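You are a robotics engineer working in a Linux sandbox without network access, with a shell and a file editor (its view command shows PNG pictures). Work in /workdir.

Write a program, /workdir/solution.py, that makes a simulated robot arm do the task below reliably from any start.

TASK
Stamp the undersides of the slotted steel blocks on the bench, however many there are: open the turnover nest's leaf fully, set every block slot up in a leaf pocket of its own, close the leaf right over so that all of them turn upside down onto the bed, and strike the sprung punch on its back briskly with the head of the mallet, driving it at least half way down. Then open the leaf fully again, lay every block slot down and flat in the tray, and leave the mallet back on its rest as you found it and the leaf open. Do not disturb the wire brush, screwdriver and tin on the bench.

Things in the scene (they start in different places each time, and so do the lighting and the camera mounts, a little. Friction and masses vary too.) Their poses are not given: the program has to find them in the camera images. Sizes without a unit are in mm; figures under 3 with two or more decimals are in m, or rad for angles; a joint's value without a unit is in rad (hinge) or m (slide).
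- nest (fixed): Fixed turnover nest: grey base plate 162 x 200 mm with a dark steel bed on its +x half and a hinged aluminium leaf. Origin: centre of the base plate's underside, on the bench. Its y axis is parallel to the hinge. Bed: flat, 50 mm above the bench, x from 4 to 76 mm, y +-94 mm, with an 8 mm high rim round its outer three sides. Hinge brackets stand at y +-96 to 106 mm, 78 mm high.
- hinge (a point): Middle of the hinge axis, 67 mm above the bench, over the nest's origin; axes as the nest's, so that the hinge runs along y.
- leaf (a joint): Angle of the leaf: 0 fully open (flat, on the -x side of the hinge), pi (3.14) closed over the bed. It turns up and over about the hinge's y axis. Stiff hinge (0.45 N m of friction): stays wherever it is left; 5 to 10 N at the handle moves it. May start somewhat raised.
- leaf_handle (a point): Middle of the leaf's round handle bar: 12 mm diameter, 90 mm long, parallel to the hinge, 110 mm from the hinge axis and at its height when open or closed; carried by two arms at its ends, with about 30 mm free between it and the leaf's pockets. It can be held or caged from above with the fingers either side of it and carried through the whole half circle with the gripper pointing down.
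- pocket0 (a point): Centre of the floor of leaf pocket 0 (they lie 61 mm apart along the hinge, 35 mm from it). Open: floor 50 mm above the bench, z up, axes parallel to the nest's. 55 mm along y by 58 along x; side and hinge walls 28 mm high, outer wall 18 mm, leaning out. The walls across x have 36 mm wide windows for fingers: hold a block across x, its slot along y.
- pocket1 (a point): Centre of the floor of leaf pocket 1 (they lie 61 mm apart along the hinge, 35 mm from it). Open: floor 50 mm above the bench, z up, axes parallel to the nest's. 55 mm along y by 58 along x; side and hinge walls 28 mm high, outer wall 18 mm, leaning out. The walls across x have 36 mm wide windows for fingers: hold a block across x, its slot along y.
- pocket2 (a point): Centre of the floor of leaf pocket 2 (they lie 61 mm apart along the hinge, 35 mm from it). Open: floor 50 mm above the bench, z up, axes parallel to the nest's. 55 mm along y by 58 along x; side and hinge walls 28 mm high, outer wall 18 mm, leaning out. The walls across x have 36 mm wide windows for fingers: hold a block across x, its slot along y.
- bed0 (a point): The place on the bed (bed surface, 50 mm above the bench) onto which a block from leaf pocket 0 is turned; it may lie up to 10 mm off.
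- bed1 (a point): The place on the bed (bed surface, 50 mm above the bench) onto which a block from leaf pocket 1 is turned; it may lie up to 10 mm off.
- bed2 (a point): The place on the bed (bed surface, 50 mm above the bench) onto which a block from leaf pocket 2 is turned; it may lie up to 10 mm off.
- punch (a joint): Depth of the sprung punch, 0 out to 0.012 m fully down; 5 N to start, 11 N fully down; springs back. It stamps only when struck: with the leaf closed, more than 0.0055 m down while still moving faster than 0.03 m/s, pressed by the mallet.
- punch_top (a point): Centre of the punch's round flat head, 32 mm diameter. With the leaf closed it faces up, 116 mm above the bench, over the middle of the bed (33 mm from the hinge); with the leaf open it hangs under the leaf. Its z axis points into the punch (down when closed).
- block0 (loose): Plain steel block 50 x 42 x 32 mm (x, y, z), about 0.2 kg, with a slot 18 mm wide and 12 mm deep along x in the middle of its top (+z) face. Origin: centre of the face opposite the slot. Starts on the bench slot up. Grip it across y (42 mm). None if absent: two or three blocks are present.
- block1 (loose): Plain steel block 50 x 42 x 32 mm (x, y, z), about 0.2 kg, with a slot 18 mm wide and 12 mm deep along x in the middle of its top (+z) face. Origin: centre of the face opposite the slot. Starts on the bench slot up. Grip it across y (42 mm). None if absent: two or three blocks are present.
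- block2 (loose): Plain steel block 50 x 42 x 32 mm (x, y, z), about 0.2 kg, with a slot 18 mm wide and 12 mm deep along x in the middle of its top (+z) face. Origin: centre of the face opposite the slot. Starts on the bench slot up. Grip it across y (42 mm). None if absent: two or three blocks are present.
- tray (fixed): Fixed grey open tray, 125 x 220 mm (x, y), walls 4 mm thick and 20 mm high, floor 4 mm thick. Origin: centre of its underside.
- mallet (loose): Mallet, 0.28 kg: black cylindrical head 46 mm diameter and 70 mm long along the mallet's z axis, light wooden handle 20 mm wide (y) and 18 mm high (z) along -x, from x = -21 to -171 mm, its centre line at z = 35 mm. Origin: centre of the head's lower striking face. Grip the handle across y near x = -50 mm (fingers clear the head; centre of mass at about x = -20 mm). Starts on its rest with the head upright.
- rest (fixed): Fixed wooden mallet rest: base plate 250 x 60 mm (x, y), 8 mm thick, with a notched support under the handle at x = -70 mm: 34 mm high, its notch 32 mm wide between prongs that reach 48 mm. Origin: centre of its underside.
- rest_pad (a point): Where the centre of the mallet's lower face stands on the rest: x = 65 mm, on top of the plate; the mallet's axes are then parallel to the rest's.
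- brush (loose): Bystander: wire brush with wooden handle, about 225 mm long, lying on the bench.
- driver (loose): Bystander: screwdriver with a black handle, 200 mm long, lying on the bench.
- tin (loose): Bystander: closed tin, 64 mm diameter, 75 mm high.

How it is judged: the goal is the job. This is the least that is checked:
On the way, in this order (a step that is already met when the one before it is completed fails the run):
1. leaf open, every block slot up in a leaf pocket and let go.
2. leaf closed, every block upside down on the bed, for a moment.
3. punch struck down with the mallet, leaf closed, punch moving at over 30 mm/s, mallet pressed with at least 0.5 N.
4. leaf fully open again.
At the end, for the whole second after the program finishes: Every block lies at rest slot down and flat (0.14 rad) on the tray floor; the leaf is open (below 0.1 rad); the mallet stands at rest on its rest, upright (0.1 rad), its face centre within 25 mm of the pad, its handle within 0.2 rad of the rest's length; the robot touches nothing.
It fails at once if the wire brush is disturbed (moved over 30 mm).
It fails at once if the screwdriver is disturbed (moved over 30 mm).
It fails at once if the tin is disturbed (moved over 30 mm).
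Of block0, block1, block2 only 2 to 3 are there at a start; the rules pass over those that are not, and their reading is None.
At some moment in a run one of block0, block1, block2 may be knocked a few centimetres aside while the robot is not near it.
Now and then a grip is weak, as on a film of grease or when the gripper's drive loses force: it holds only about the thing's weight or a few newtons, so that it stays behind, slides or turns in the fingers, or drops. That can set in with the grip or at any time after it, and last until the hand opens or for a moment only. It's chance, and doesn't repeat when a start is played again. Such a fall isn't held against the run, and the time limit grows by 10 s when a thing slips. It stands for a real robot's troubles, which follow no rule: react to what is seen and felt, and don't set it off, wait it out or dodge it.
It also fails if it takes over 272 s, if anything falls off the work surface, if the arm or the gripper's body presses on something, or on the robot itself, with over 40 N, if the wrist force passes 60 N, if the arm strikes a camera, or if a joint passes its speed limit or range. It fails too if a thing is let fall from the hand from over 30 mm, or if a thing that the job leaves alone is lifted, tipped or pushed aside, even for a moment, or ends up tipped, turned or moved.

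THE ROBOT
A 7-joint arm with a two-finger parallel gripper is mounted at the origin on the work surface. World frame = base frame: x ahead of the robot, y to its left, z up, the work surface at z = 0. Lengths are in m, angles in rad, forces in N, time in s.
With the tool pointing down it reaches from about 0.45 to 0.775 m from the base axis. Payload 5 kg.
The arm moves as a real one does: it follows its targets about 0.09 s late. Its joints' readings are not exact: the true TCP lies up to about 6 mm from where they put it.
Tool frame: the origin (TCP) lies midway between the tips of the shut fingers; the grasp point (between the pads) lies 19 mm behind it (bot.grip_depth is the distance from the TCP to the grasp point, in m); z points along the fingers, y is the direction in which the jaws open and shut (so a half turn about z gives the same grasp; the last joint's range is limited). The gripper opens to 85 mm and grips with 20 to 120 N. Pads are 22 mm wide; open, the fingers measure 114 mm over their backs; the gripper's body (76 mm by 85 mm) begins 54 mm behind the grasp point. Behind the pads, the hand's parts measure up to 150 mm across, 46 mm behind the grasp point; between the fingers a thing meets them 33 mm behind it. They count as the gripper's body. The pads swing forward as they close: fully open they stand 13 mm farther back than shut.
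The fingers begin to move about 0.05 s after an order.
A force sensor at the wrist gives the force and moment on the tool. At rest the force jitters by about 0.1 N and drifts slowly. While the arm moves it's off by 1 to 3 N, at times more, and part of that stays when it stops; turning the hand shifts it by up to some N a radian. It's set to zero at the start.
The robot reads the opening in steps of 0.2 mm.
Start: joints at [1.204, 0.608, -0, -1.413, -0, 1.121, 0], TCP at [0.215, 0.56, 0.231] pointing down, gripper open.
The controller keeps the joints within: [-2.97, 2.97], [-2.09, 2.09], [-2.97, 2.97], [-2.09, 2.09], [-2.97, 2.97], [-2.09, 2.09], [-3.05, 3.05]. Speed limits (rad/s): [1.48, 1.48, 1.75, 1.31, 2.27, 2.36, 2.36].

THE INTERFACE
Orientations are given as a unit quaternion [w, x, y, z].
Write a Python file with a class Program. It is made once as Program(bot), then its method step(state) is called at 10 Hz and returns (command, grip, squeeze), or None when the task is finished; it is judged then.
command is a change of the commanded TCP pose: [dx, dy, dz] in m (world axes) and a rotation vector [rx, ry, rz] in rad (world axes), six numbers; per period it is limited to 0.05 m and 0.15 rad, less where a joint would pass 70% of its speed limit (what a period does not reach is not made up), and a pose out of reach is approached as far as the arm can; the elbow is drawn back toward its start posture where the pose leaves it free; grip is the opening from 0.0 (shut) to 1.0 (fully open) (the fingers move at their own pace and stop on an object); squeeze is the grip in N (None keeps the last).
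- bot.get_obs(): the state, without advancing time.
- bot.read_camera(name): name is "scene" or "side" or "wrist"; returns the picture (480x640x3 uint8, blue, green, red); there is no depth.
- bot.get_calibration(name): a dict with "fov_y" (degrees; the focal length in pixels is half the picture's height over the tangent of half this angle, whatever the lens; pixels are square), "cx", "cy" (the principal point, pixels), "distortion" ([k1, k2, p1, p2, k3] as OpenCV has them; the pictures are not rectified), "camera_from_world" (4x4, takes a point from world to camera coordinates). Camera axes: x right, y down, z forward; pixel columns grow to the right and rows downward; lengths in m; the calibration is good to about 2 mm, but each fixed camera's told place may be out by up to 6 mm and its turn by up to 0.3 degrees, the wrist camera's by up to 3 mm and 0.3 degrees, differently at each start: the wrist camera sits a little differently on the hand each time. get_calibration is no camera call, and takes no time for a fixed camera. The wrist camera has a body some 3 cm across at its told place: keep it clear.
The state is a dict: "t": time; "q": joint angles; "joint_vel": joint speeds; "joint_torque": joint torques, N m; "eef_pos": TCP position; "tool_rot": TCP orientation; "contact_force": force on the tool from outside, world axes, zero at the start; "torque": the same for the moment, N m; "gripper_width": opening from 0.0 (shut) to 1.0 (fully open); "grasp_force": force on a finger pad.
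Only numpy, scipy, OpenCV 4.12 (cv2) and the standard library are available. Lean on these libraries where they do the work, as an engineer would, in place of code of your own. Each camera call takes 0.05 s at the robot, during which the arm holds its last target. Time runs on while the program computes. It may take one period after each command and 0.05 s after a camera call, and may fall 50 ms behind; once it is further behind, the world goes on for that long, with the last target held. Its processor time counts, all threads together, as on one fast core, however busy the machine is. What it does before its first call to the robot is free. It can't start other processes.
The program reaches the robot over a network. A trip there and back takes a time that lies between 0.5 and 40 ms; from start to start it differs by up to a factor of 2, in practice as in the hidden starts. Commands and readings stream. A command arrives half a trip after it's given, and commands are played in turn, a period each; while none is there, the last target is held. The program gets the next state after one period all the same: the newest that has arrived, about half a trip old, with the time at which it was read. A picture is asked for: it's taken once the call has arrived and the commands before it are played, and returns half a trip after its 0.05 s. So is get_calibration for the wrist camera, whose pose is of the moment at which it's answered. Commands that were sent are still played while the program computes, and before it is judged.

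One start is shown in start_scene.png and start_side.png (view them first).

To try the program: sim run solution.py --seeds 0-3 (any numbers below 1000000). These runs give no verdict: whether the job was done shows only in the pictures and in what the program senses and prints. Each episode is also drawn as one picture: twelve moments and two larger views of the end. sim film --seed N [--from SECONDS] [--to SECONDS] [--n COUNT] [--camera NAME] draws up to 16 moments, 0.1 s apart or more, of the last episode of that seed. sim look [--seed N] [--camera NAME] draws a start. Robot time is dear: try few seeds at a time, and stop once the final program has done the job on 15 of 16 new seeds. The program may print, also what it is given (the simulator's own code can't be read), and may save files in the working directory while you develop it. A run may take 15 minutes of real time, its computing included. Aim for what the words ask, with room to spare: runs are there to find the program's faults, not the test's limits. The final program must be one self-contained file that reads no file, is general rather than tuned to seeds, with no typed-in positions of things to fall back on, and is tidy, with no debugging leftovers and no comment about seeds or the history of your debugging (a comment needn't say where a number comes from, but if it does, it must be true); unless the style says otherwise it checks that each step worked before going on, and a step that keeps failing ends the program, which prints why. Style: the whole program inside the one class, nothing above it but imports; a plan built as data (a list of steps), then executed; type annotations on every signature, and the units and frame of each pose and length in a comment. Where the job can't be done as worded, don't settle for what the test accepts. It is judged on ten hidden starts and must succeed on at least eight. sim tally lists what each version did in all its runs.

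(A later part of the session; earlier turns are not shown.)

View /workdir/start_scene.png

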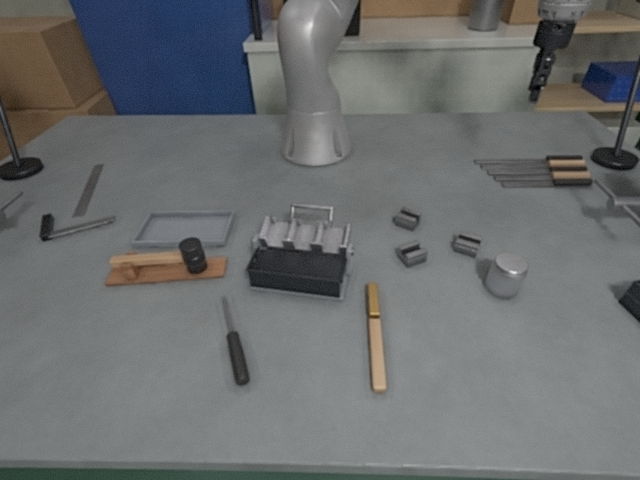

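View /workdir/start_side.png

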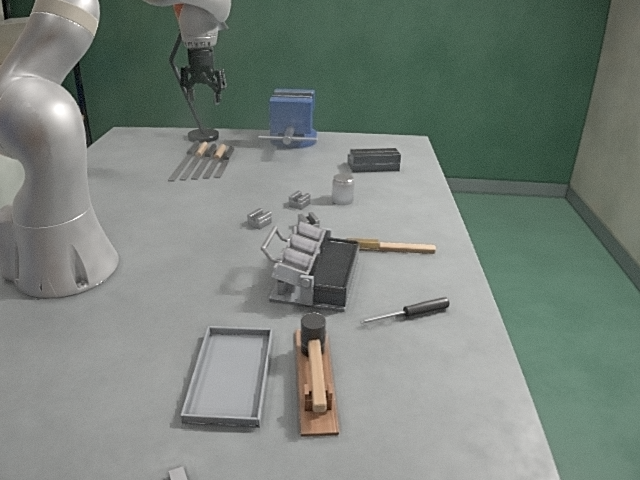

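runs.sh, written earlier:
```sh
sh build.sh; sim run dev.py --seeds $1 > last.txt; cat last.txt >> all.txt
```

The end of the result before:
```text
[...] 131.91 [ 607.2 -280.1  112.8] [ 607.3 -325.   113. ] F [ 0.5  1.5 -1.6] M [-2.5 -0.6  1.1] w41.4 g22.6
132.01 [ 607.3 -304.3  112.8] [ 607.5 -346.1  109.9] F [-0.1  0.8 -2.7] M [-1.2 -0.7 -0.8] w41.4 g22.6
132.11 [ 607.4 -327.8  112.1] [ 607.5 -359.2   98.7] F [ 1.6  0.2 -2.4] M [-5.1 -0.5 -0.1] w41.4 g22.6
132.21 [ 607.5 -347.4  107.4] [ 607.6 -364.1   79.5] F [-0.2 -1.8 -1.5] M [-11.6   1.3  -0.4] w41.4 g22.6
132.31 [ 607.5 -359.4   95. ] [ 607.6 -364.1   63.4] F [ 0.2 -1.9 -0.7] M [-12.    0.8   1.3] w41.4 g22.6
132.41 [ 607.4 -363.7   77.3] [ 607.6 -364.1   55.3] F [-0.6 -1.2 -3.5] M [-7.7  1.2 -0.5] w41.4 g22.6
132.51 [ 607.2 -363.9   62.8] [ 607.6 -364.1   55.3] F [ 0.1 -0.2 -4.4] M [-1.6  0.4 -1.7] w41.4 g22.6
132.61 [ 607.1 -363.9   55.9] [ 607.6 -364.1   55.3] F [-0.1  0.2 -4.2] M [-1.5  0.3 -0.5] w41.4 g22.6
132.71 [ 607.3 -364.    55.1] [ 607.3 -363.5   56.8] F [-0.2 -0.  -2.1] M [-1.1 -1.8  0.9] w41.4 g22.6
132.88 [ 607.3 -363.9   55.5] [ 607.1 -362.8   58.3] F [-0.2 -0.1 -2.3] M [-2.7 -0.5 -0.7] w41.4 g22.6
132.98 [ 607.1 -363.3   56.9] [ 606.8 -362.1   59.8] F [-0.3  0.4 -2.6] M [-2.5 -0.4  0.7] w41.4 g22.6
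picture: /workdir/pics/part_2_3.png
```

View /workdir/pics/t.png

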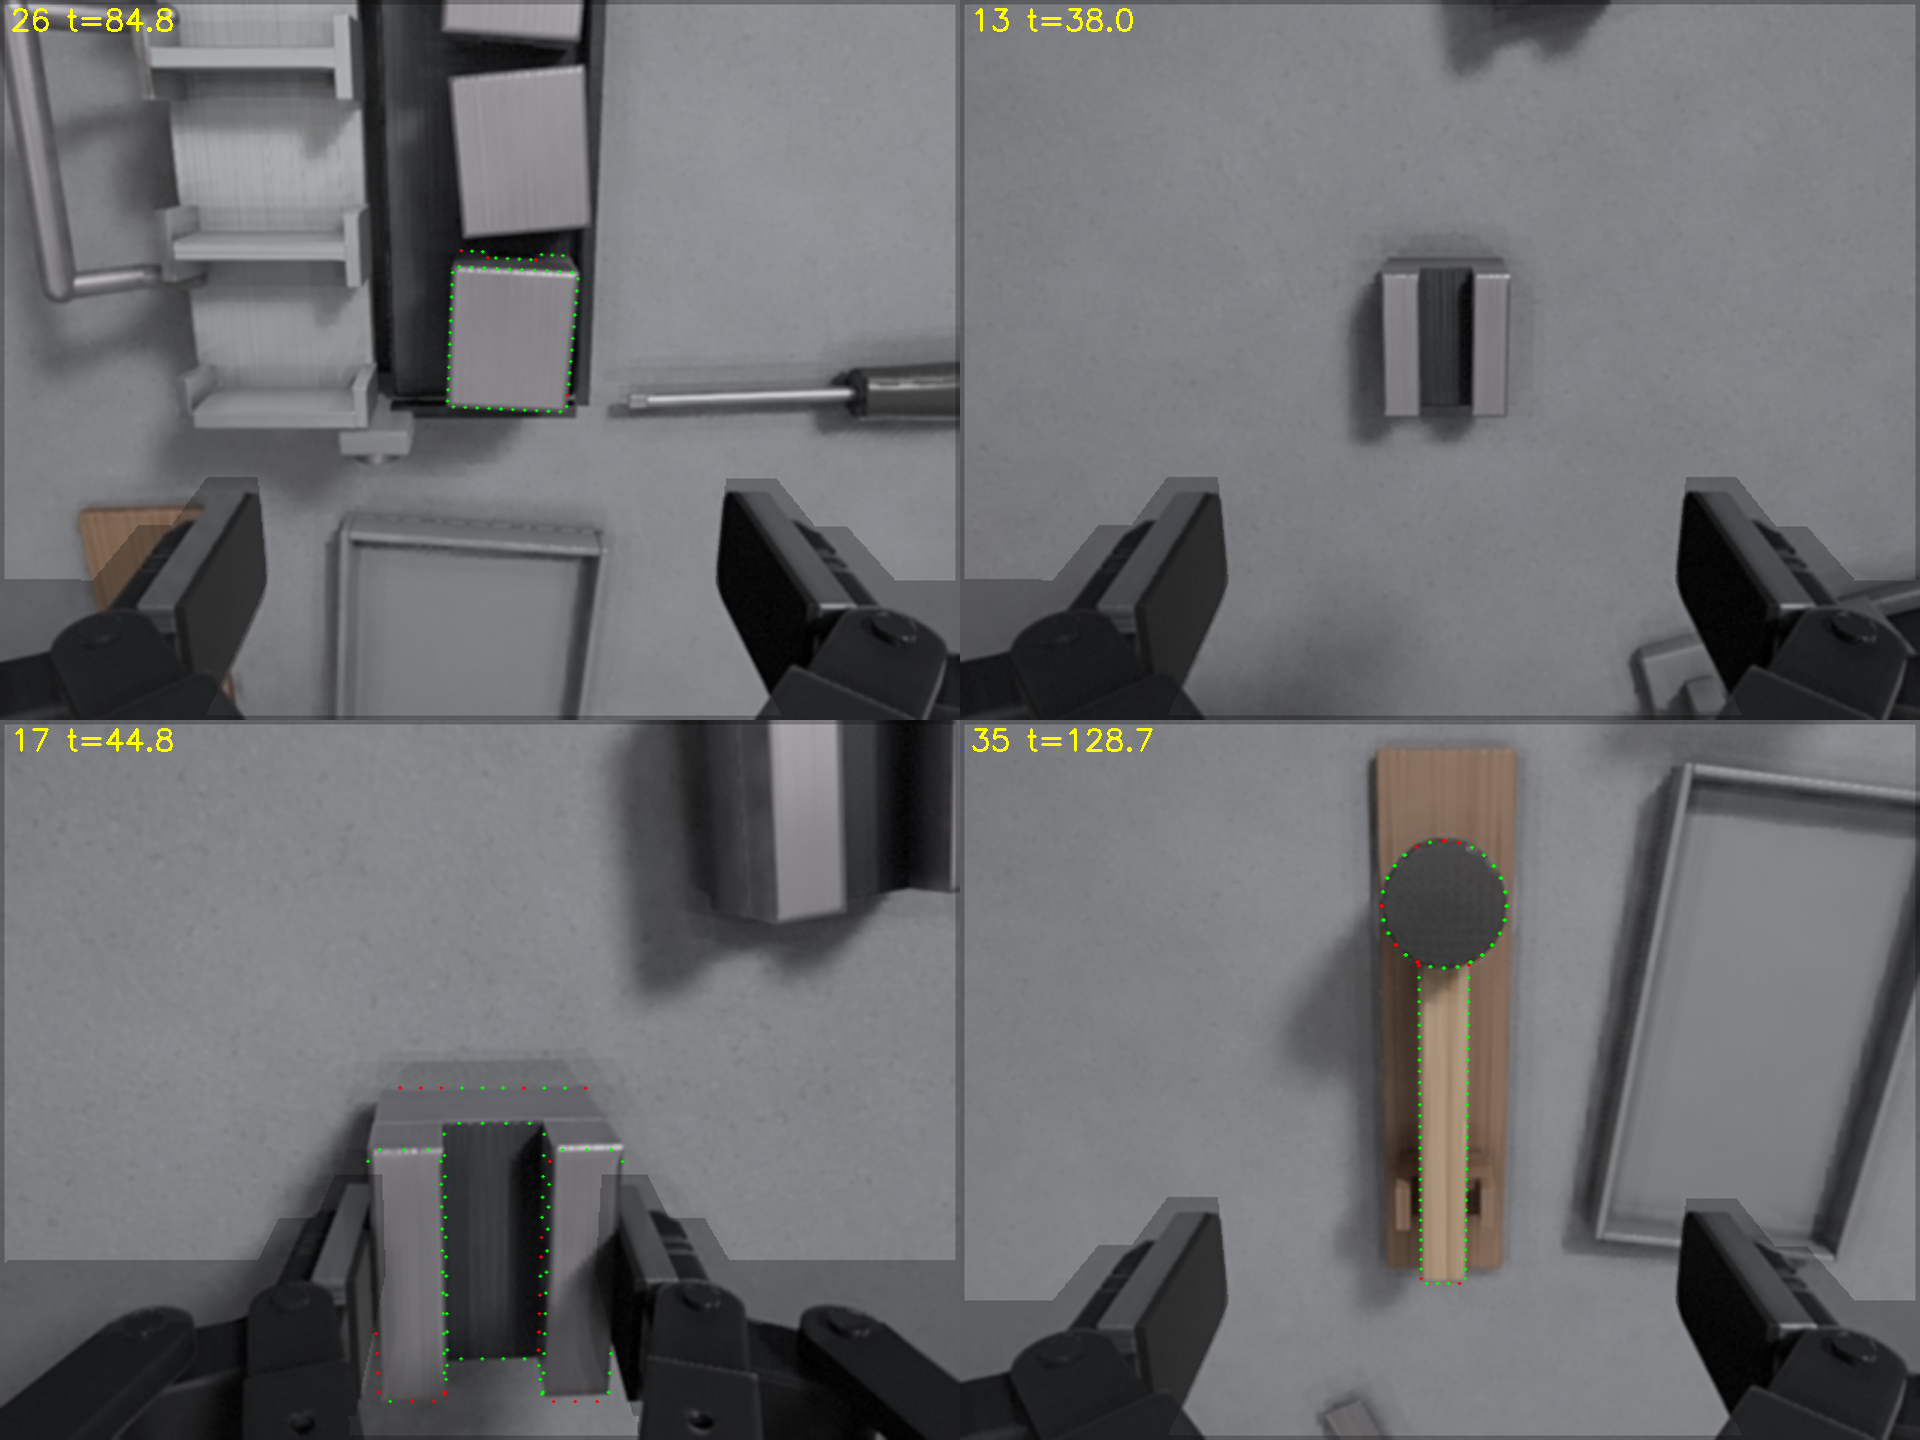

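```bash
cd /workdir; cat > ed.py <<'E'
def sub(f,a,b):
    f='/workdir/src/'+f; s=open(f).read(); assert a in s,(f,a); open(f,'w').write(s.replace(a,b))
def between(f,a,b,new):
    f='/workdir/src/'+f; s=open(f).read(); i=s.index(a); j=s.index(b,i) if b else len(s); open(f,'w').write(s[:i]+new+s[j:])
E
python3 - <<'E'
from ed import *
sub('b_models.py',"((-0.016, 0.016), (half + 0.005, half + 0.033), (-0.085, -0.055)),","((-0.016, 0.016), (half + 0.005, half + 0.031), (-0.085, tip - 0.04)),")
f='e_task.py'
sub(f,"- (0, 0, self.bot.grip_depth),","- (0, 0, 0.014),")
sub(f,'''        grasp = self.hand_down(self.handle_point''','''        # The bar is held near the tips, so that the finger links clear the closed leaf's back.
        grasp = self.hand_down(self.handle_point''')
sub(f,'''        self.opening = 0.028
        yield from self.travel(self.raised(grasp, 0.035))
        yield from self.move(grasp, speed=0.08)''','''        self.opening = 0.022
        yield from self.travel(self.raised(grasp, 0.03))
        yield from self.move(grasp, speed=0.06)''')
sub(f,"self.let_go(0.028)","self.let_go(0.018)")
sub(f,"0.11 if 1.3 < angle < 2.3 and sense > 0 else 0.055","0.015 if 1.8 < angle < 2.2 and sense > 0 and self.blocks[0].pose[2, 2] > 0 else 0.06")
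sub(f,"np.clip(self.width() + 0.01, 0.028, self.FULL_OPENING)","np.clip(self.width() + 0.007, 0.018, self.FULL_OPENING)")
between(f,"        for block, y in zip(self.blocks, self.pocket_ys):","    def check_leaf(",'''        numbers = range(len(self.blocks))
        for _ in range(2):
            if self.turned and self.nest.angle < 0.1:
                print(f"{self.state['t']:.0f} s: the leaf met a block; moving the blocks back.")
                for number in numbers:
                    yield from self.seat_block(number)
            closed = yield from self.swing_leaf(np.pi)
            if not self.turned:
                self.turned = True
                for number in numbers:
                    self.blocks[number].pose = self.bed_pose(number)
            if closed:
                return
        raise self.Fault("something keeps the leaf from closing")

''')
sub(f,"then pushed back","then moved back")
sub('a_head.py',"        self.nest = self.tray","        self.turned = False                   # the leaf has turned the blocks over\n        self.nest = self.tray")
sub(f,"(0.003, 0.05), (-0.006, 0.0055)","(0.005, 0.05), (-0.006, 0.006)")
sub(f,'''        yield from self.let_go(self.held_width + 0.011)
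''','''        self.load.thing.pose = goal
        yield from self.let_go(self.held_width + 0.011)
''')
sub(f,'''load.source[2, 3] - load.thing.pose[2, 3]))
''','''load.source[2, 3] - load.thing.pose[2, 3]))
                    load.thing.pose = load.source
''')
sub(f,'''        self.held_width, self.load = 0.0, None
        back''','''        if at_source:
            load.thing.pose = load.source
        self.held_width, self.load = 0.0, None
        back''')
sub(f,'''            raise self.Fault("it can't be found")
        return fits[0]''','''            raise self.Fault("it can't be found")
        best = fits[0]
        top = int(np.abs(best.pose[2, :3]).argmax())
        level = self.frame(rotvec=np.zeros(3)) @ best.pose
        level[:3, :3] = Rotation.align_vectors([(0, 0, np.sign(best.pose[2, top]))],
                                               [best.pose[:3, top]])[0].as_matrix() @ level[:3, :3]
        flat = self.fit(replace(best, pose=level), views, self.SETTLE, (4, 2, 2), others)
        self.note("flat", [flat])
        return flat if abs(best.pose[2, top]) > np.cos(0.12) and flat.score > 0.85 * best.score else best''')
sub(f,"self.frame(rotvec=np.zeros(3)) @ best.pose","best.pose.copy()")
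sub(f,'''self.SLIDE if name == "block" else (0.004, 0.004, 0.002, 0, 0, 0.1, 0)''','''self.SLIDE if name == "block" else self.SETTLE''')
sub('a_head.py',"    TUMBLE =","    SETTLE = (0.004, 0.004, 0.002, 0, 0, 0.1, 0)  # the same, its height not quite known\n    TUMBLE =")
f='f_blocks.py'
between(f,"    def push_block_in","    def in_tray",'''    def bed_pose(self, number: int) -> np.ndarray:
        """World pose of a block slot down on the bed, opposite its pocket."""
        return self.nest.pose @ self.frame(
            (-self.POCKET_X + 0.003, self.pocket_ys[number], self.DECK_Z + 0.016), self.SLOT_DOWN)

    def seat_block(self, number: int) -> Motion:
        """Shifts a block on the bed to where its pocket comes down around it."""
        yield from self.find_block(number)
        block, goal = self.blocks[number], self.bed_pose(number)
        error = np.linalg.inv(goal) @ block.pose
        reach = np.abs(error[:3, 3]) + np.abs(error[:3, :3]) @ self.BLOCK_HALF  # block frame, m
        if error[2, 2] < 0.99 or abs(error[2, 3]) > 0.005 or abs(error[0, 0]) < 0.9:
            yield from self.move_block(number, goal, 0.008)
        elif (reach[:2] > (0.0265, 0.025)).any():
            yield from self.close_on(self.block_grasp(block.pose, 1), 0.042, 22)
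            yield from self.move(self.raised(self.target, 0.001),
                                 self.raised(self.block_grasp(goal, 1), 0.001), speed=0.05)
            block.pose = goal
            yield from self.let_go(0.053)

''')
sub(f,"np.pi * np.array([1, 1, 0]) / np.sqrt(2))","self.SLOT_DOWN)")
sub('a_head.py',"    SEEN =","    SLOT_DOWN = np.pi * np.array([1, 1, 0]) / np.sqrt(2)  # turn: slot down and along y, rad\n    SEEN =")
sub(f,'''        yield from self.set_down(goal, ledge)
        block.pose = goal
''','''        yield from self.set_down(goal, ledge)
''')
between('e_task.py',"    def pick_up(","        in_hand = np",'''    def close_on(self, grasp: np.ndarray, width: float, squeeze: float) -> Motion:
        """Goes to the world TCP pose `grasp` and grips a thing `width` (m) wide."""
        self.opening = width + (0.011 if width > 0.03 else 0.02)
        yield from self.move(grasp @ self.frame((0, 0, -0.035)))
        yield from self.move(grasp, speed=0.08)
        yield from self.grip(width, squeeze)

    def pick_up(self, thing: Thing, grasp: np.ndarray, width: float, squeeze: float) -> Motion:
        """Grips a thing (see close_on), lifts it a little and sees that it came along."""
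        yield from self.close_on(grasp, width, squeeze)
''')
sub('g_mallet.py',"*[-0.009] * 5","*[-0.0095] * 5")
sub('g_mallet.py',"(0.004, 0.004, 0.002, 0, 0, 0.05, 0),\n                                     (7","self.SETTLE,\n                                     (7")
E
cat > brief.sh <<'E'
grep -E "^seed .*(ran|stopped)|peaks|key| s[,:] |Done|Stopped|hunt|flat|blow|punch|Error|line " last.txt | sed 's/(forces smoothed.*limit)//' | cut -c1-200
E
sh runs.sh 3-6; sh brief.sh; grep -A1 "met a block" last.txt | cut -c1-200;  grep -E " touch" last.txt | awk '{printf "%s ",$4}'
```

```text
seed 3: ran (186.72 s, 6.32 s of it while the program computed)
  peaks : {'wrist_N': 30.87, 'joint_speed': 0.55}
    key 57205
    76 s: the leaf met a block; moving the blocks back.
    115.0 #28 punch -0.0011
    116.4 #28 blow 9.6
    142 s, 'lay block 0 in the tray': the grip doesn't hold.
    Done: 3 blocks stamped in 185 s.
seed 4: ran (157.32 s, 5.65 s of it while the program computed)
  peaks : {'wrist_N': 27.45, 'joint_speed': 0.57}
    key 89482
    64 s: the leaf met a block; moving the blocks back.
    97.0 #22 punch -0.0028
    98.4 #22 blow 9.3
    136 s, 'lay block 1 in the tray': the grip doesn't hold.
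    153.2 #38 hunt | [440.9, -295.7, 18.0] y-1.66 up[-0.1, 0.03, -0.99] a0.000 s0.66 | [395.4, -354.4, 25.6] y-1.65 up[0.13, 0.98, 0.14] a0.000 s0.40 | [442.0, -292.4, 27.2] y-1.25 up[-1.0, 0.05, -0.0
    153.2 #38 flat | [441.0, -298.0, 17.1] y-1.65 up[0.0, -0.0, -1.0] a0.000 s0.61
    Done: 2 blocks stamped in 156 s.
seed 5: ran (180.36 s, 5.83 s of it while the program computed)
  peaks : {'wrist_N': 39.86, 'joint_speed': 0.57}
    key 59950
    74 s: the leaf met a block; moving the blocks back.
    112.8 #28 punch -0.0011
    114.2 #28 blow 9.2
    Done: 3 blocks stamped in 179 s.
seed 6: ran (209.39 s, 7.27 s of it while the program computed)
  peaks : {'wrist_N': 34.93, 'joint_speed': 0.63}
    key 94259
    50 s, 'set block 2 in its pocket': the grip doesn't hold.
    86 s: the leaf met a block; moving the blocks back.
    121 s, 'strike the punch': the grip doesn't hold.
    131.8 #32 punch -0.0036
    133.2 #32 blow 8.9
    195.2 #51 hunt | [579.8, -307.4, 20.6] y-1.58 up[-0.07, -0.09, 0.99] a0.000 s0.32 | [650.0, -376.6, 26.4] y-0.53 up[-1.0, -0.05, -0.03] a0.000 s0.21
    195 s, 'block 1 is still in the tray': it can't be found.
    199.0 #54 hunt | [579.7, -307.5, 20.5] y-1.58 up[-0.07, -0.09, 0.99] a0.000 s0.33 | [649.9, -377.3, 25.3] y-0.42 up[-1.0, -0.04, -0.02] a0.000 s0.21
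    199 s, 'block 1 is still in the tray': it can't be found.
    202.9 #57 hunt | [579.7, -307.5, 20.6] y-1.58 up[-0.07, -0.1, 0.99] a0.000 s0.33 | [650.2, -377.4, 25.4] y-0.54 up[-1.0, -0.05, -0.03] a0.000 s0.21
    203 s, 'block 1 is still in the tray': it can't be found.
    206.8 #60 hunt | [580.1, -307.2, 20.5] y-1.58 up[-0.08, -0.07, 0.99] a0.000 s0.33 | [649.8, -376.6, 26.4] y-0.75 up[-1.0, -0.04, -0.04] a0.000 s0.21
    207 s, 'block 1 is still in the tray': it can't be found.
    Stopped: 'block 1 is still in the tray' failed 4 times; last, it can't be found.
    76 s: the leaf met a block; moving the blocks back.
    77.8 #21 block | [610.6, -58.7, 67.4] y1.65 up[0.0, 0.0, -1.0] a0.000 s0.81 | [612.3, 1.6, 67.4] y1.65 up[0.0, 0.0, -1.0] a0.000 s0.93 | [537.0, -48.4, 67.4] y0.04 up[0.0, 0.0, -1.0] a0.000 s0.43
--
    64 s: the leaf met a block; moving the blocks back.
    65.6 #16 block | [646.5, 68.5, 68.7] y1.40 up[0.0, 0.0, -1.0] a0.000 s0.90 | [632.5, 7.9, 68.7] y1.44 up[0.0, 0.0, -1.0] a0.000 s0.68 | [580.1, 85.8, 68.7] y2.97 up[0.0, 0.0, -1.0] a0.000 s0.45
--
    74 s: the leaf met a block; moving the blocks back.
    75.8 #21 block | [633.9, 27.9, 67.9] y1.46 up[0.0, 0.0, -1.0] a0.000 s0.82 | [633.8, -33.3, 67.9] y1.49 up[0.0, 0.0, -1.0] a0.000 s0.64
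--
    86 s: the leaf met a block; moving the blocks back.
    87.0 #23 block | [624.0, -57.1, 68.2] y1.51 up[0.0, 0.0, -1.0] a0.000 s0.84 | [628.0, 4.4, 68.2] y1.54 up[0.0, 0.0, -1.0] a0.000 s0.92 | [558.3, 10.0, 68.2] y1.53 up[0.0, 0.0, -1.0] a0.000 s0.47
0.0009 0.0004 0.0010 0.0011 -0.0058 0.0005 0.0004 0.0010 0.0003 -0.0003 0.0055 -0.0002 -0.0058 -0.0008 0.0009 0.0064 0.0009 -0.0013 -0.0024 -0.0026 -0.0024 -0.0006 -0.0003 -0.0057 0.0003 0.0002 -0.0010 0.0004 -0.0003 -0.0000
```

```bash
cd /workdir; awk '/^seed 4: /,/^seed 5: /' last.txt | tail -32 | cut -c1-200; awk '/^seed 5: /,/^seed 6: /' last.txt | grep -B3 -A2 "touch 0.00[5-9]" | cut -c1-200;  awk '/^seed 6: /,0' last.txt | sed -n '/blow/,$p' | head -32| cut -c1-200; python3 ov.py 94259 47,48,49,51 ; cp pics/t.png pics/t2.png;  python3 ov.py 89482 29,34,35,38
```

View /workdir/pics/t2.png

View /workdir/pics/t.png

```text
    70.6 #17 block | [628.1, 8.8, 68.7] y1.40 up[0.0, 0.0, -1.0] a0.000 s0.84 | [646.4, 68.3, 68.7] y1.39 up[0.0, 0.0, -1.0] a0.000 s0.80 | [581.7, 92.4, 68.7] y2.97 up[0.0, 0.0, -1.0] a0.000 s0.51
    87.2 #18 nest | [590.7, 16.1, 3.6] y-0.17 up a3.131 s0.67
    89.3 #19 rest | [608.6, -220.3, 4.9] y1.68 up a0.000 s0.54
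    89.8 #20 mallet | [608.4, -220.2, 4.9] y1.68 up a0.000 s0.61
    93.3 #21 held | [608.6, -220.1, 21.5] y1.68 up a0.000 s0.69 | [608.3, -220.2, 16.8] y1.68 up a0.000 s0.69
    95.3 #22 held | [623.1, 10.7, 149.5] y1.68 up a0.000 s0.71 | [623.1, 10.5, 149.5] y1.68 up a0.000 s0.71
    97.0 #22 punch -0.0028
    98.4 #22 blow 9.3
    100.8 #23 held | [608.5, -220.5, 39.8] y1.68 up a0.000 s0.71 | [608.4, -220.2, 39.8] y1.68 up a0.000 s0.71
    102.9 #23 touch 0.0055
    105.0 #24 mallet | [606.9, -220.3, 4.9] y1.68 up a0.000 s0.62
    117.4 #25 nest | [591.6, 15.4, 2.6] y-0.17 up a0.017 s0.64
    118.6 #26 block | [638.9, 69.2, 68.7] y1.40 up[0.0, 0.0, -1.0] a0.000 s0.92 | [628.4, 9.0, 68.7] y1.40 up[0.0, 0.0, -1.0] a0.000 s0.66 | [631.5, -41.1, 68.7] y1.40 up[0.0, 0.0, -1.0] a0.000 s0.45
    122.0 #27 held | [628.4, 9.5, 81.3] y1.40 up[-0.01, -0.0, -1.0] a0.000 s0.72 | [628.4, 9.0, 80.6] y1.40 up[-0.0, -0.0, -1.0] a0.000 s0.72
    124.5 #28 held | [435.9, -364.9, 63.7] y1.48 up[0.03, -0.0, -1.0] a0.000 s0.72 | [435.9, -364.3, 64.5] y1.48 up[0.0, -0.0, -1.0] a0.000 s0.72
    128.3 #28 touch -0.0002
    130.1 #29 block | [435.7, -364.5, 22.6] y1.48 up[0.0, 0.0, -1.0] a0.000 s0.45
    132.7 #30 block | [638.8, 69.1, 68.7] y1.40 up[0.0, 0.0, -1.0] a0.000 s0.67 | [580.9, 92.5, 68.7] y2.97 up[0.0, 0.0, -1.0] a0.000 s0.50
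    136.1 #31 held | [637.8, 68.3, 64.7] y1.40 up[0.0, -0.0, -1.0] a0.000 s0.71 | [638.8, 69.1, 80.7] y1.40 up[-0.0, -0.0, -1.0] a0.000 s0.71
    136 s, 'lay block 1 in the tray': the grip doesn't hold.
    137.0 #31 touch -0.0058
    138.8 #32 block | [638.6, 69.0, 68.7] y1.40 up[0.0, 0.0, -1.0] a0.000 s0.71 | [580.8, 92.4, 68.7] y2.97 up[0.0, 0.0, -1.0] a0.000 s0.49
    142.2 #33 held | [638.6, 69.7, 81.0] y1.40 up[-0.01, 0.0, -1.0] a0.000 s0.66 | [638.7, 69.0, 80.7] y1.40 up[0.0, 0.0, -1.0] a0.000 s0.66
    144.7 #34 held | [442.1, -297.2, 63.7] y1.48 up[0.04, -0.0, -1.0] a0.000 s0.58 | [442.1, -296.6, 64.6] y1.48 up[0.0, -0.0, -1.0] a0.000 s0.58
    148.6 #34 touch -0.0008
    150.4 #35 block | [435.3, -363.8, 22.6] y1.48 up[0.0, 0.0, -1.0] a0.000 s0.63
    153.2 #38 hunt | [440.9, -295.7, 18.0] y-1.66 up[-0.1, 0.03, -0.99] a0.000 s0.66 | [395.4, -354.4, 25.6] y-1.65 up[0.13, 0.98, 0.14] a0.000 s0.40 | [442.0, -292.4, 27.2] y-1.25 up[-1.0, 0.05, -0.0
    153.2 #38 flat | [441.0, -298.0, 17.1] y-1.65 up[0.0, -0.0, -1.0] a0.000 s0.61
    154.4 #39 block | [442.3, -296.3, 22.6] y1.48 up[0.0, 0.0, -1.0] a0.000 s0.67 | [435.8, -364.7, 22.6] y1.49 up[0.0, 0.0, -1.0] a0.000 s0.48
    155.9 #40 mallet | [607.1, -220.4, 4.9] y1.68 up a0.000 s0.59
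    Done: 2 blocks stamped in 156 s.
seed 5: ran (180.36 s, 5.83 s of it while the program computed)
    30.9 #11 block | [435.1, 254.7, 16.0] y1.48 up a0.000 s0.68
    34.3 #12 held | [435.5, 255.1, 29.5] y1.48 up a0.000 s0.54 | [435.1, 254.7, 27.9] y1.48 up a0.000 s0.54
    36.3 #13 held | [552.4, 37.9, 105.7] y1.47 up[-0.02, 0.0, 1.0] a0.000 s0.54 | [552.7, 35.5, 105.8] y1.47 up a0.000 s0.54
    38.9 #13 touch 0.0064
    40.6 #14 block | [552.1, 33.1, 67.9] y1.47 up a0.000 s0.71 | [545.3, -25.6, 67.9] y1.47 up a0.000 s0.61
    42.7 #15 block | [518.6, 384.1, 16.0] y1.01 up a0.000 s0.68
    133.2 #32 blow 8.9
    135.8 #33 held | [442.6, -229.7, 44.8] y1.65 up a0.000 s0.72 | [442.6, -229.8, 44.8] y1.65 up a0.000 s0.72
    139.0 #33 touch -0.0010
    141.1 #34 mallet | [441.2, -228.6, 9.8] y1.66 up a0.000 s0.69
    154.0 #35 nest | [577.4, 6.2, 1.8] y-0.06 up a0.017 s0.61
    155.3 #36 block | [611.2, -56.7, 68.2] y1.52 up[0.0, 0.0, -1.0] a0.000 s0.81 | [614.7, 4.5, 68.2] y1.52 up[0.0, 0.0, -1.0] a0.000 s0.92 | [548.9, -40.3, 68.2] y3.08 up[0.0, 0.0, -1.0] a0.000 s0.49
    158.7 #37 held | [611.1, -56.6, 80.0] y1.52 up[-0.0, 0.0, -1.0] a0.000 s0.79 | [611.2, -56.8, 80.2] y1.52 up[-0.0, 0.0, -1.0] a0.000 s0.79
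    160.8 #38 held | [611.7, -376.4, 64.3] y1.56 up[0.0, -0.0, -1.0] a0.000 s0.68 | [611.6, -376.3, 64.4] y1.56 up[0.0, -0.0, -1.0] a0.000 s0.68
    164.0 #38 touch 0.0004
    165.8 #39 block | [611.0, -376.6, 22.5] y1.57 up[0.0, 0.0, -1.0] a0.000 s0.56 | [651.1, -383.2, 22.5] y1.56 up[0.0, 0.0, -1.0] a0.000 s0.46
    168.0 #40 block | [618.2, 65.5, 68.2] y1.52 up[0.0, 0.0, -1.0] a0.000 s0.94 | [614.4, 4.1, 68.2] y1.52 up[0.0, 0.0, -1.0] a0.000 s0.70 | [543.8, 20.9, 68.2] y3.08 up[0.0, 0.0, -1.0] a0.000 s0.49
    171.4 #41 held | [614.3, 4.5, 79.6] y1.52 up[-0.0, -0.0, -1.0] a0.000 s0.78 | [614.4, 4.1, 80.2] y1.52 up[-0.0, -0.0, -1.0] a0.000 s0.78
    173.6 #42 held | [612.1, -308.4, 64.1] y1.56 up[0.0, -0.0, -1.0] a0.000 s0.66 | [611.9, -308.3, 64.4] y1.56 up[0.0, -0.0, -1.0] a0.000 s0.66
    176.8 #42 touch -0.0003
    178.6 #43 block | [610.4, -376.2, 22.5] y1.56 up[0.0, 0.0, -1.0] a0.000 s0.65 | [609.8, -308.2, 22.5] y1.56 up[0.0, 0.0, -1.0] a0.000 s0.43
    180.8 #44 block | [618.0, 65.2, 68.2] y1.52 up[0.0, 0.0, -1.0] a0.000 s0.67 | [559.1, 77.4, 68.2] y1.52 up[0.0, 0.0, -1.0] a0.000 s0.48 | [553.2, 2.0, 68.2] y1.52 up[0.0, 0.0, -1.0] a0.000 s0.42
    184.2 #45 held | [617.9, 66.0, 80.4] y1.52 up[-0.0, -0.0, -1.0] a0.000 s0.71 | [618.0, 65.2, 80.2] y1.52 up[-0.0, -0.0, -1.0] a0.000 s0.71
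    186.4 #46 held | [612.4, -240.6, 63.9] y1.56 up[-0.0, -0.0, -1.0] a0.000 s0.58 | [612.3, -240.3, 64.4] y1.56 up[0.0, -0.0, -1.0] a0.000 s0.58
    189.7 #46 touch -0.0000
    191.4 #47 block | [611.7, -240.3, 22.5] y1.57 up[0.0, 0.0, -1.0] a0.000 s0.64 | [609.5, -308.1, 22.5] y1.56 up[0.0, 0.0, -1.0] a0.000 s0.59
    192.3 #48 block | [610.4, -376.3, 22.5] y1.57 up[0.0, 0.0, -1.0] a0.000 s0.68 | [612.0, -240.4, 22.5] y1.57 up[0.0, 0.0, -1.0] a0.000 s0.62
    195.2 #51 hunt | [579.8, -307.4, 20.6] y-1.58 up[-0.07, -0.09, 0.99] a0.000 s0.32 | [650.0, -376.6, 26.4] y-0.53 up[-1.0, -0.05, -0.03] a0.000 s0.21
    195 s, 'block 1 is still in the tray': it can't be found.
    199.0 #54 hunt | [579.7, -307.5, 20.5] y-1.58 up[-0.07, -0.09, 0.99] a0.000 s0.33 | [649.9, -377.3, 25.3] y-0.42 up[-1.0, -0.04, -0.02] a0.000 s0.21
    199 s, 'block 1 is still in the tray': it can't be found.
    202.9 #57 hunt | [579.7, -307.5, 20.6] y-1.58 up[-0.07, -0.1, 0.99] a0.000 s0.33 | [650.2, -377.4, 25.4] y-0.54 up[-1.0, -0.05, -0.03] a0.000 s0.21
    203 s, 'block 1 is still in the tray': it can't be found.
    206.8 #60 hunt | [580.1, -307.2, 20.5] y-1.58 up[-0.08, -0.07, 0.99] a0.000 s0.33 | [649.8, -376.6, 26.4] y-0.75 up[-1.0, -0.04, -0.04] a0.000 s0.21
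    207 s, 'block 1 is still in the tray': it can't be found.
    Stopped: 'block 1 is still in the tray' failed 4 times; last, it can't be found.
seed 3 drawn, picture: /workdir/pics/film_21_3.png
seed 4 drawn, picture: /workdir/pics/film_21_4.png
```

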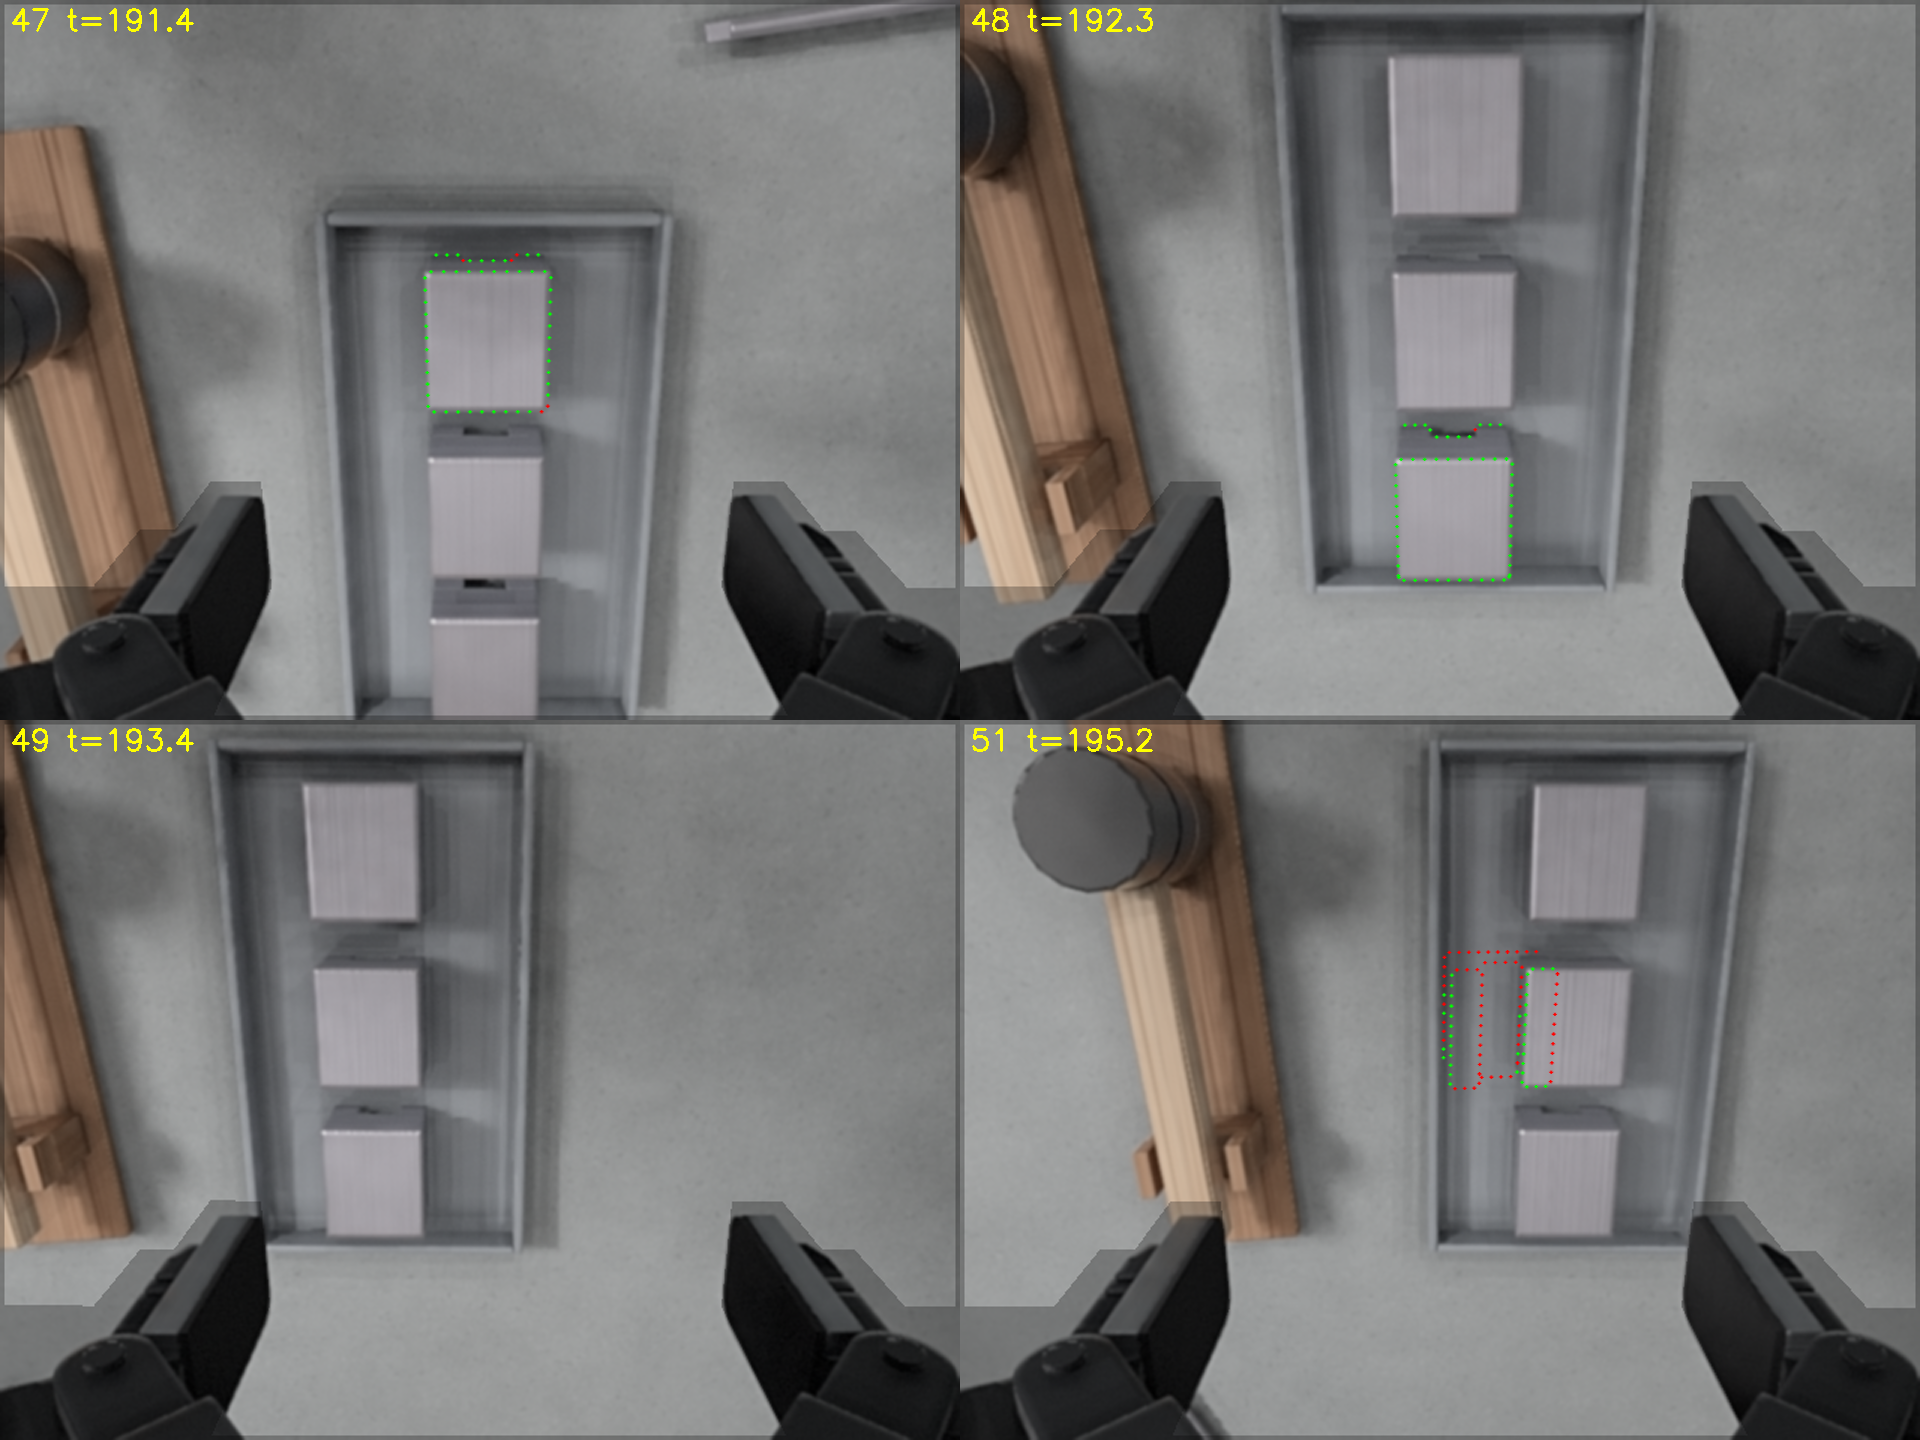

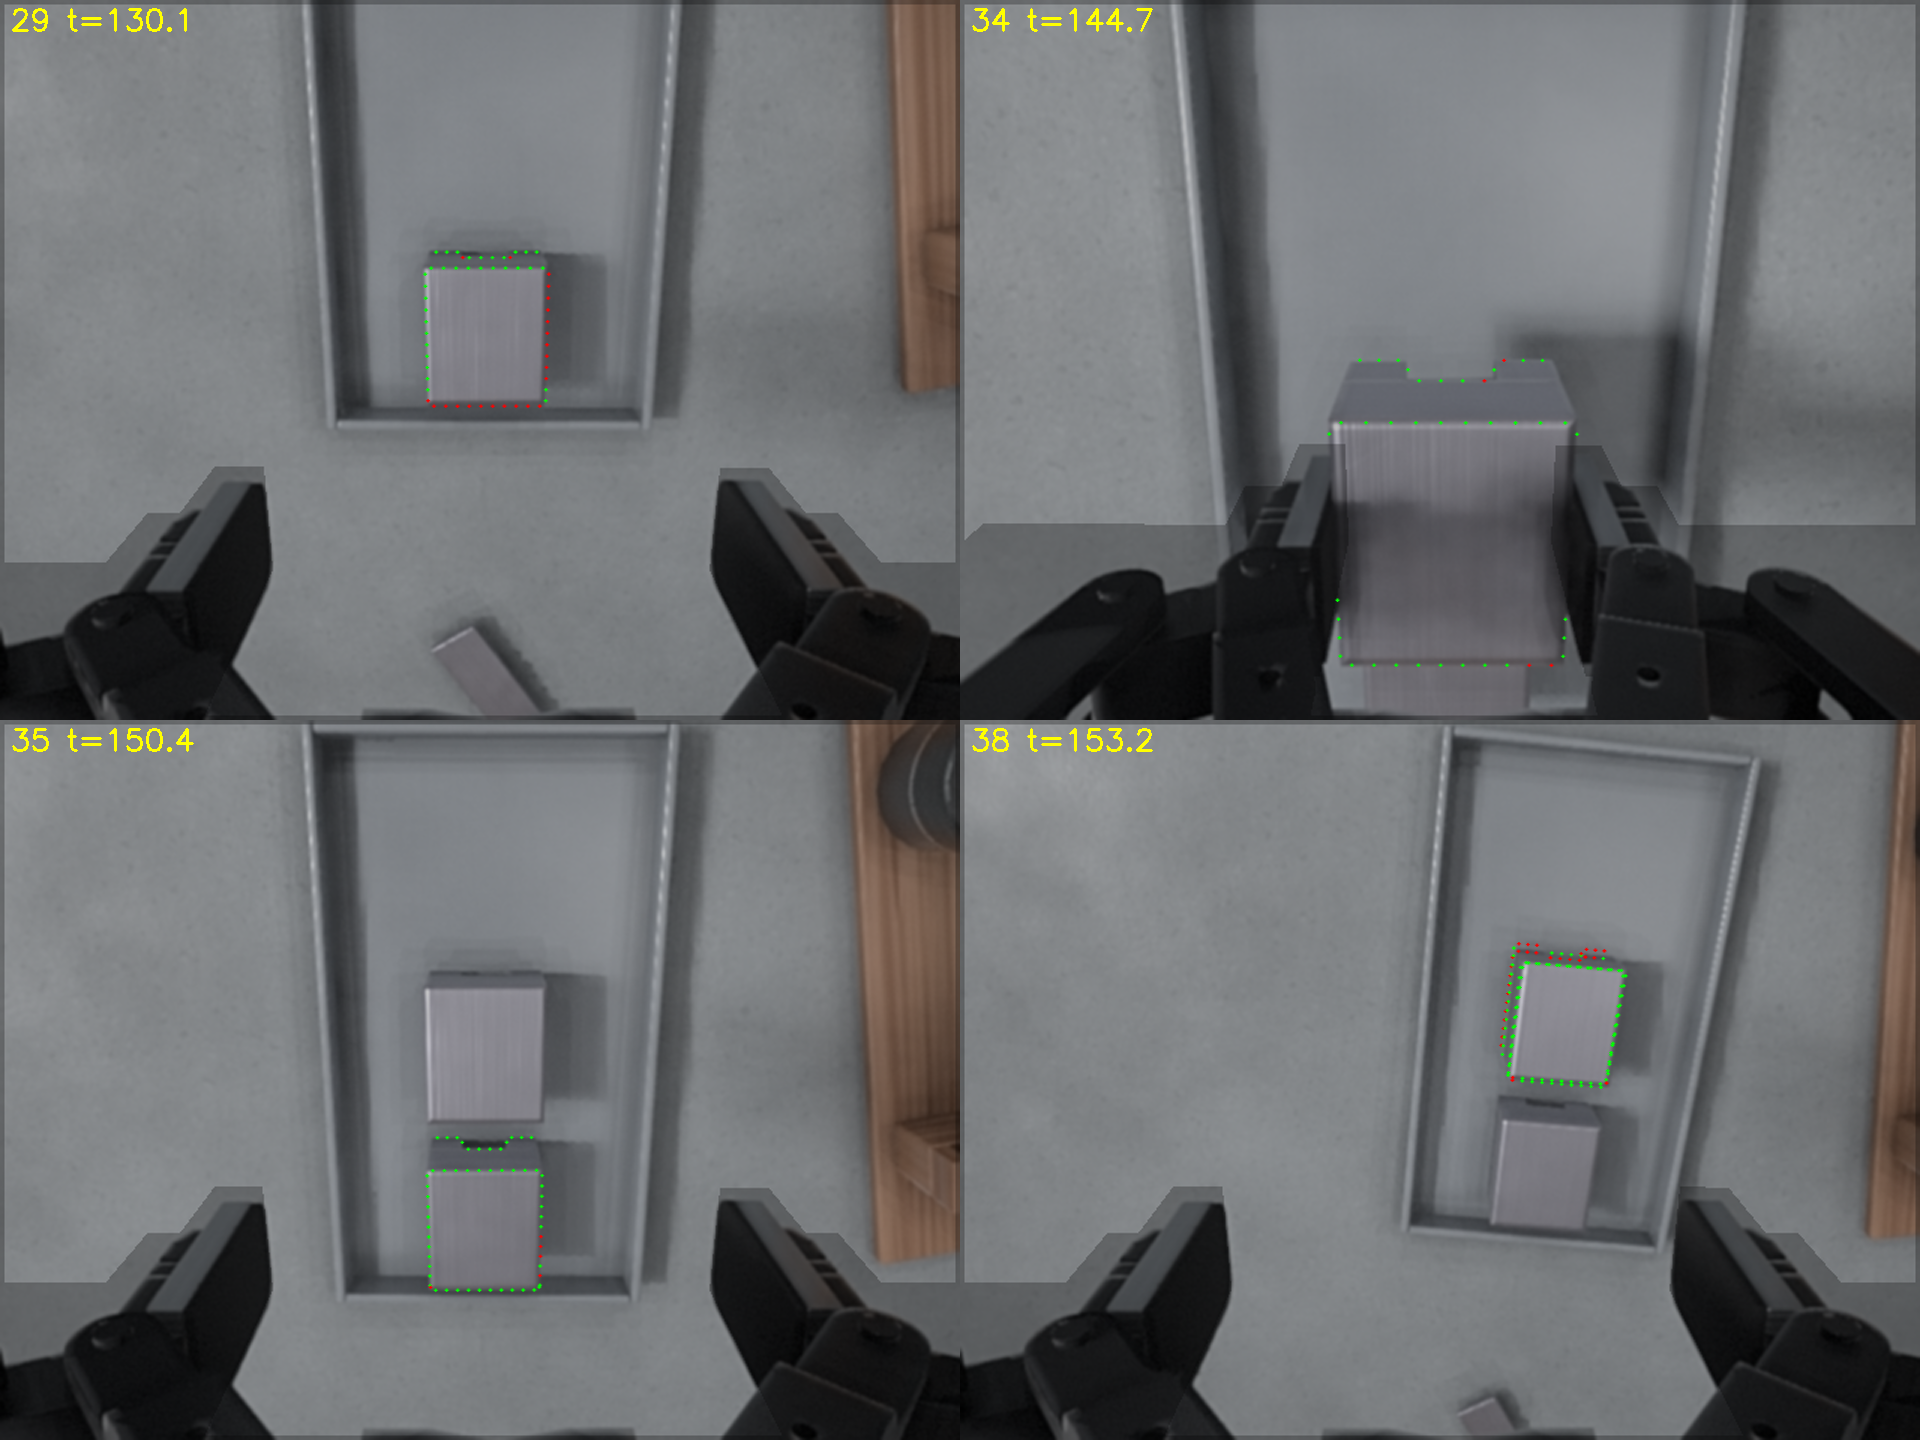

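```bash
cd /workdir; cat > t4.py <<'E'
from off import *
P=mk(); V={'up':[],'down':[]}
for key in ('57205','89482','59950','94259','42018','7561'):
    shots,log,notes=pickle.load(open(f'data/r_{key}.pkl','rb'))
    nz=[t[0][0][2,3] for k,n,t in notes if n=='nest'][0]
    for k,n,t in notes:
        if n=='block' and k>5 and t:
            P.mount_error=shots[k][4]; v=view(P,shots[k]); p=t[0][0].copy()
            if abs(p[2,3]-.016)<1e-4: p[2,3]+=nz
            if t[0][2]>0.44: V['up' if p[2,2]>0 else 'down'].append((v,p))
print({k:len(v) for k,v in V.items()})
for hx,hy,hz,sw in [(25,21,16,9),(24.7,20.7,15.7,9.3),(24.5,20.5,15.5,9.5),(24.5,20.5,16,9),(24.5,20.5,16,9.5),(24.7,20.7,16,9),(24.7,20.7,16,9.3),(24.3,20.3,16,9.3),(24.5,20.5,15.5,9)]:
    m=(P.make_shape(4,[(-hx,hx,-hy,hy,-hz,4),*[(-hx,hx,sw*s,hy*s,4,hz) for s in (-1,1)]]),); out=[]
    for k in V:
        f=[P.fit(P.Thing(m,p),[v],P.SLIDE,(4,2,2)) for v,p in V[k]]; g=[P.fit(P.Thing(m,p),[v],P.SETTLE,(4,2,2)).pose[2,3]-p[2,3] for v,p in V[k]]
        s=[x.score for x in f]; out.append(f'{k} {np.mean(s):.3f} min {min(s):.2f} dz {np.mean(g)*1e3:.1f}+-{np.std(g)*1e3:.1f}')
    print(hx,hy,hz,sw,out)
E
OMP_NUM_THREADS=1 python3 t4.py
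cat > ev.py <<'E'
import pickle,sys,numpy as np,glob
for k in sys.argv[1:]:
    shots,log,notes=pickle.load(open(f'data/r_{k}.pkl','rb')); t0=None; w=False; out=[]
    for st,T,o,sq,h in log:
        if h and t0 is None: t0=st['t']; w=False
        if h and st['grasp_force']<.55*sq and not w: w=True; out.append(f"weak at {st['t']:.1f} (+{st['t']-t0:.1f}) w{h*1e3:.0f} g{st['grasp_force']:.0f}")
        if not h: t0=None
    print(k,out)
E
python3 ev.py 57205 89482 59950 94259 42018 7561 49496
```

```text
{'up': 43, 'down': 51}
25 21 16 9 ['up 0.693 min 0.57 dz -1.8+-2.2', 'down 0.722 min 0.44 dz -2.0+-3.3']
24.7 20.7 15.7 9.3 ['up 0.756 min 0.64 dz -1.2+-1.4', 'down 0.710 min 0.49 dz 0.3+-3.2']
24.5 20.5 15.5 9.5 ['up 0.732 min 0.59 dz -0.7+-1.4', 'down 0.720 min 0.57 dz 1.8+-3.6']
24.5 20.5 16 9 ['up 0.747 min 0.61 dz 1.3+-1.7', 'down 0.722 min 0.59 dz 1.4+-3.5']
24.5 20.5 16 9.5 ['up 0.730 min 0.58 dz -1.1+-1.2', 'down 0.721 min 0.59 dz 1.4+-3.5']
24.7 20.7 16 9 ['up 0.729 min 0.58 dz -0.0+-1.8', 'down 0.715 min 0.48 dz 0.2+-3.3']
24.7 20.7 16 9.3 ['up 0.748 min 0.63 dz -1.7+-1.5', 'down 0.715 min 0.48 dz 0.2+-3.3']
24.3 20.3 16 9.3 ['up 0.753 min 0.59 dz 1.2+-1.2', 'down 0.715 min 0.53 dz 2.8+-3.6']
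24.5 20.5 15.5 9 ['up 0.744 min 0.61 dz 2.0+-1.5', 'down 0.721 min 0.58 dz 1.8+-3.6']
57205 ['weak at 141.4 (+0.2) w41 g12']
89482 ['weak at 135.6 (+0.2) w41 g5']
59950 ['weak at 78.6 (+0.2) w41 g6']
94259 ['weak at 49.7 (+0.3) w41 g12']
42018 []
7561 ['weak at 105.1 (+0.0) w20 g24']
49496 []
```

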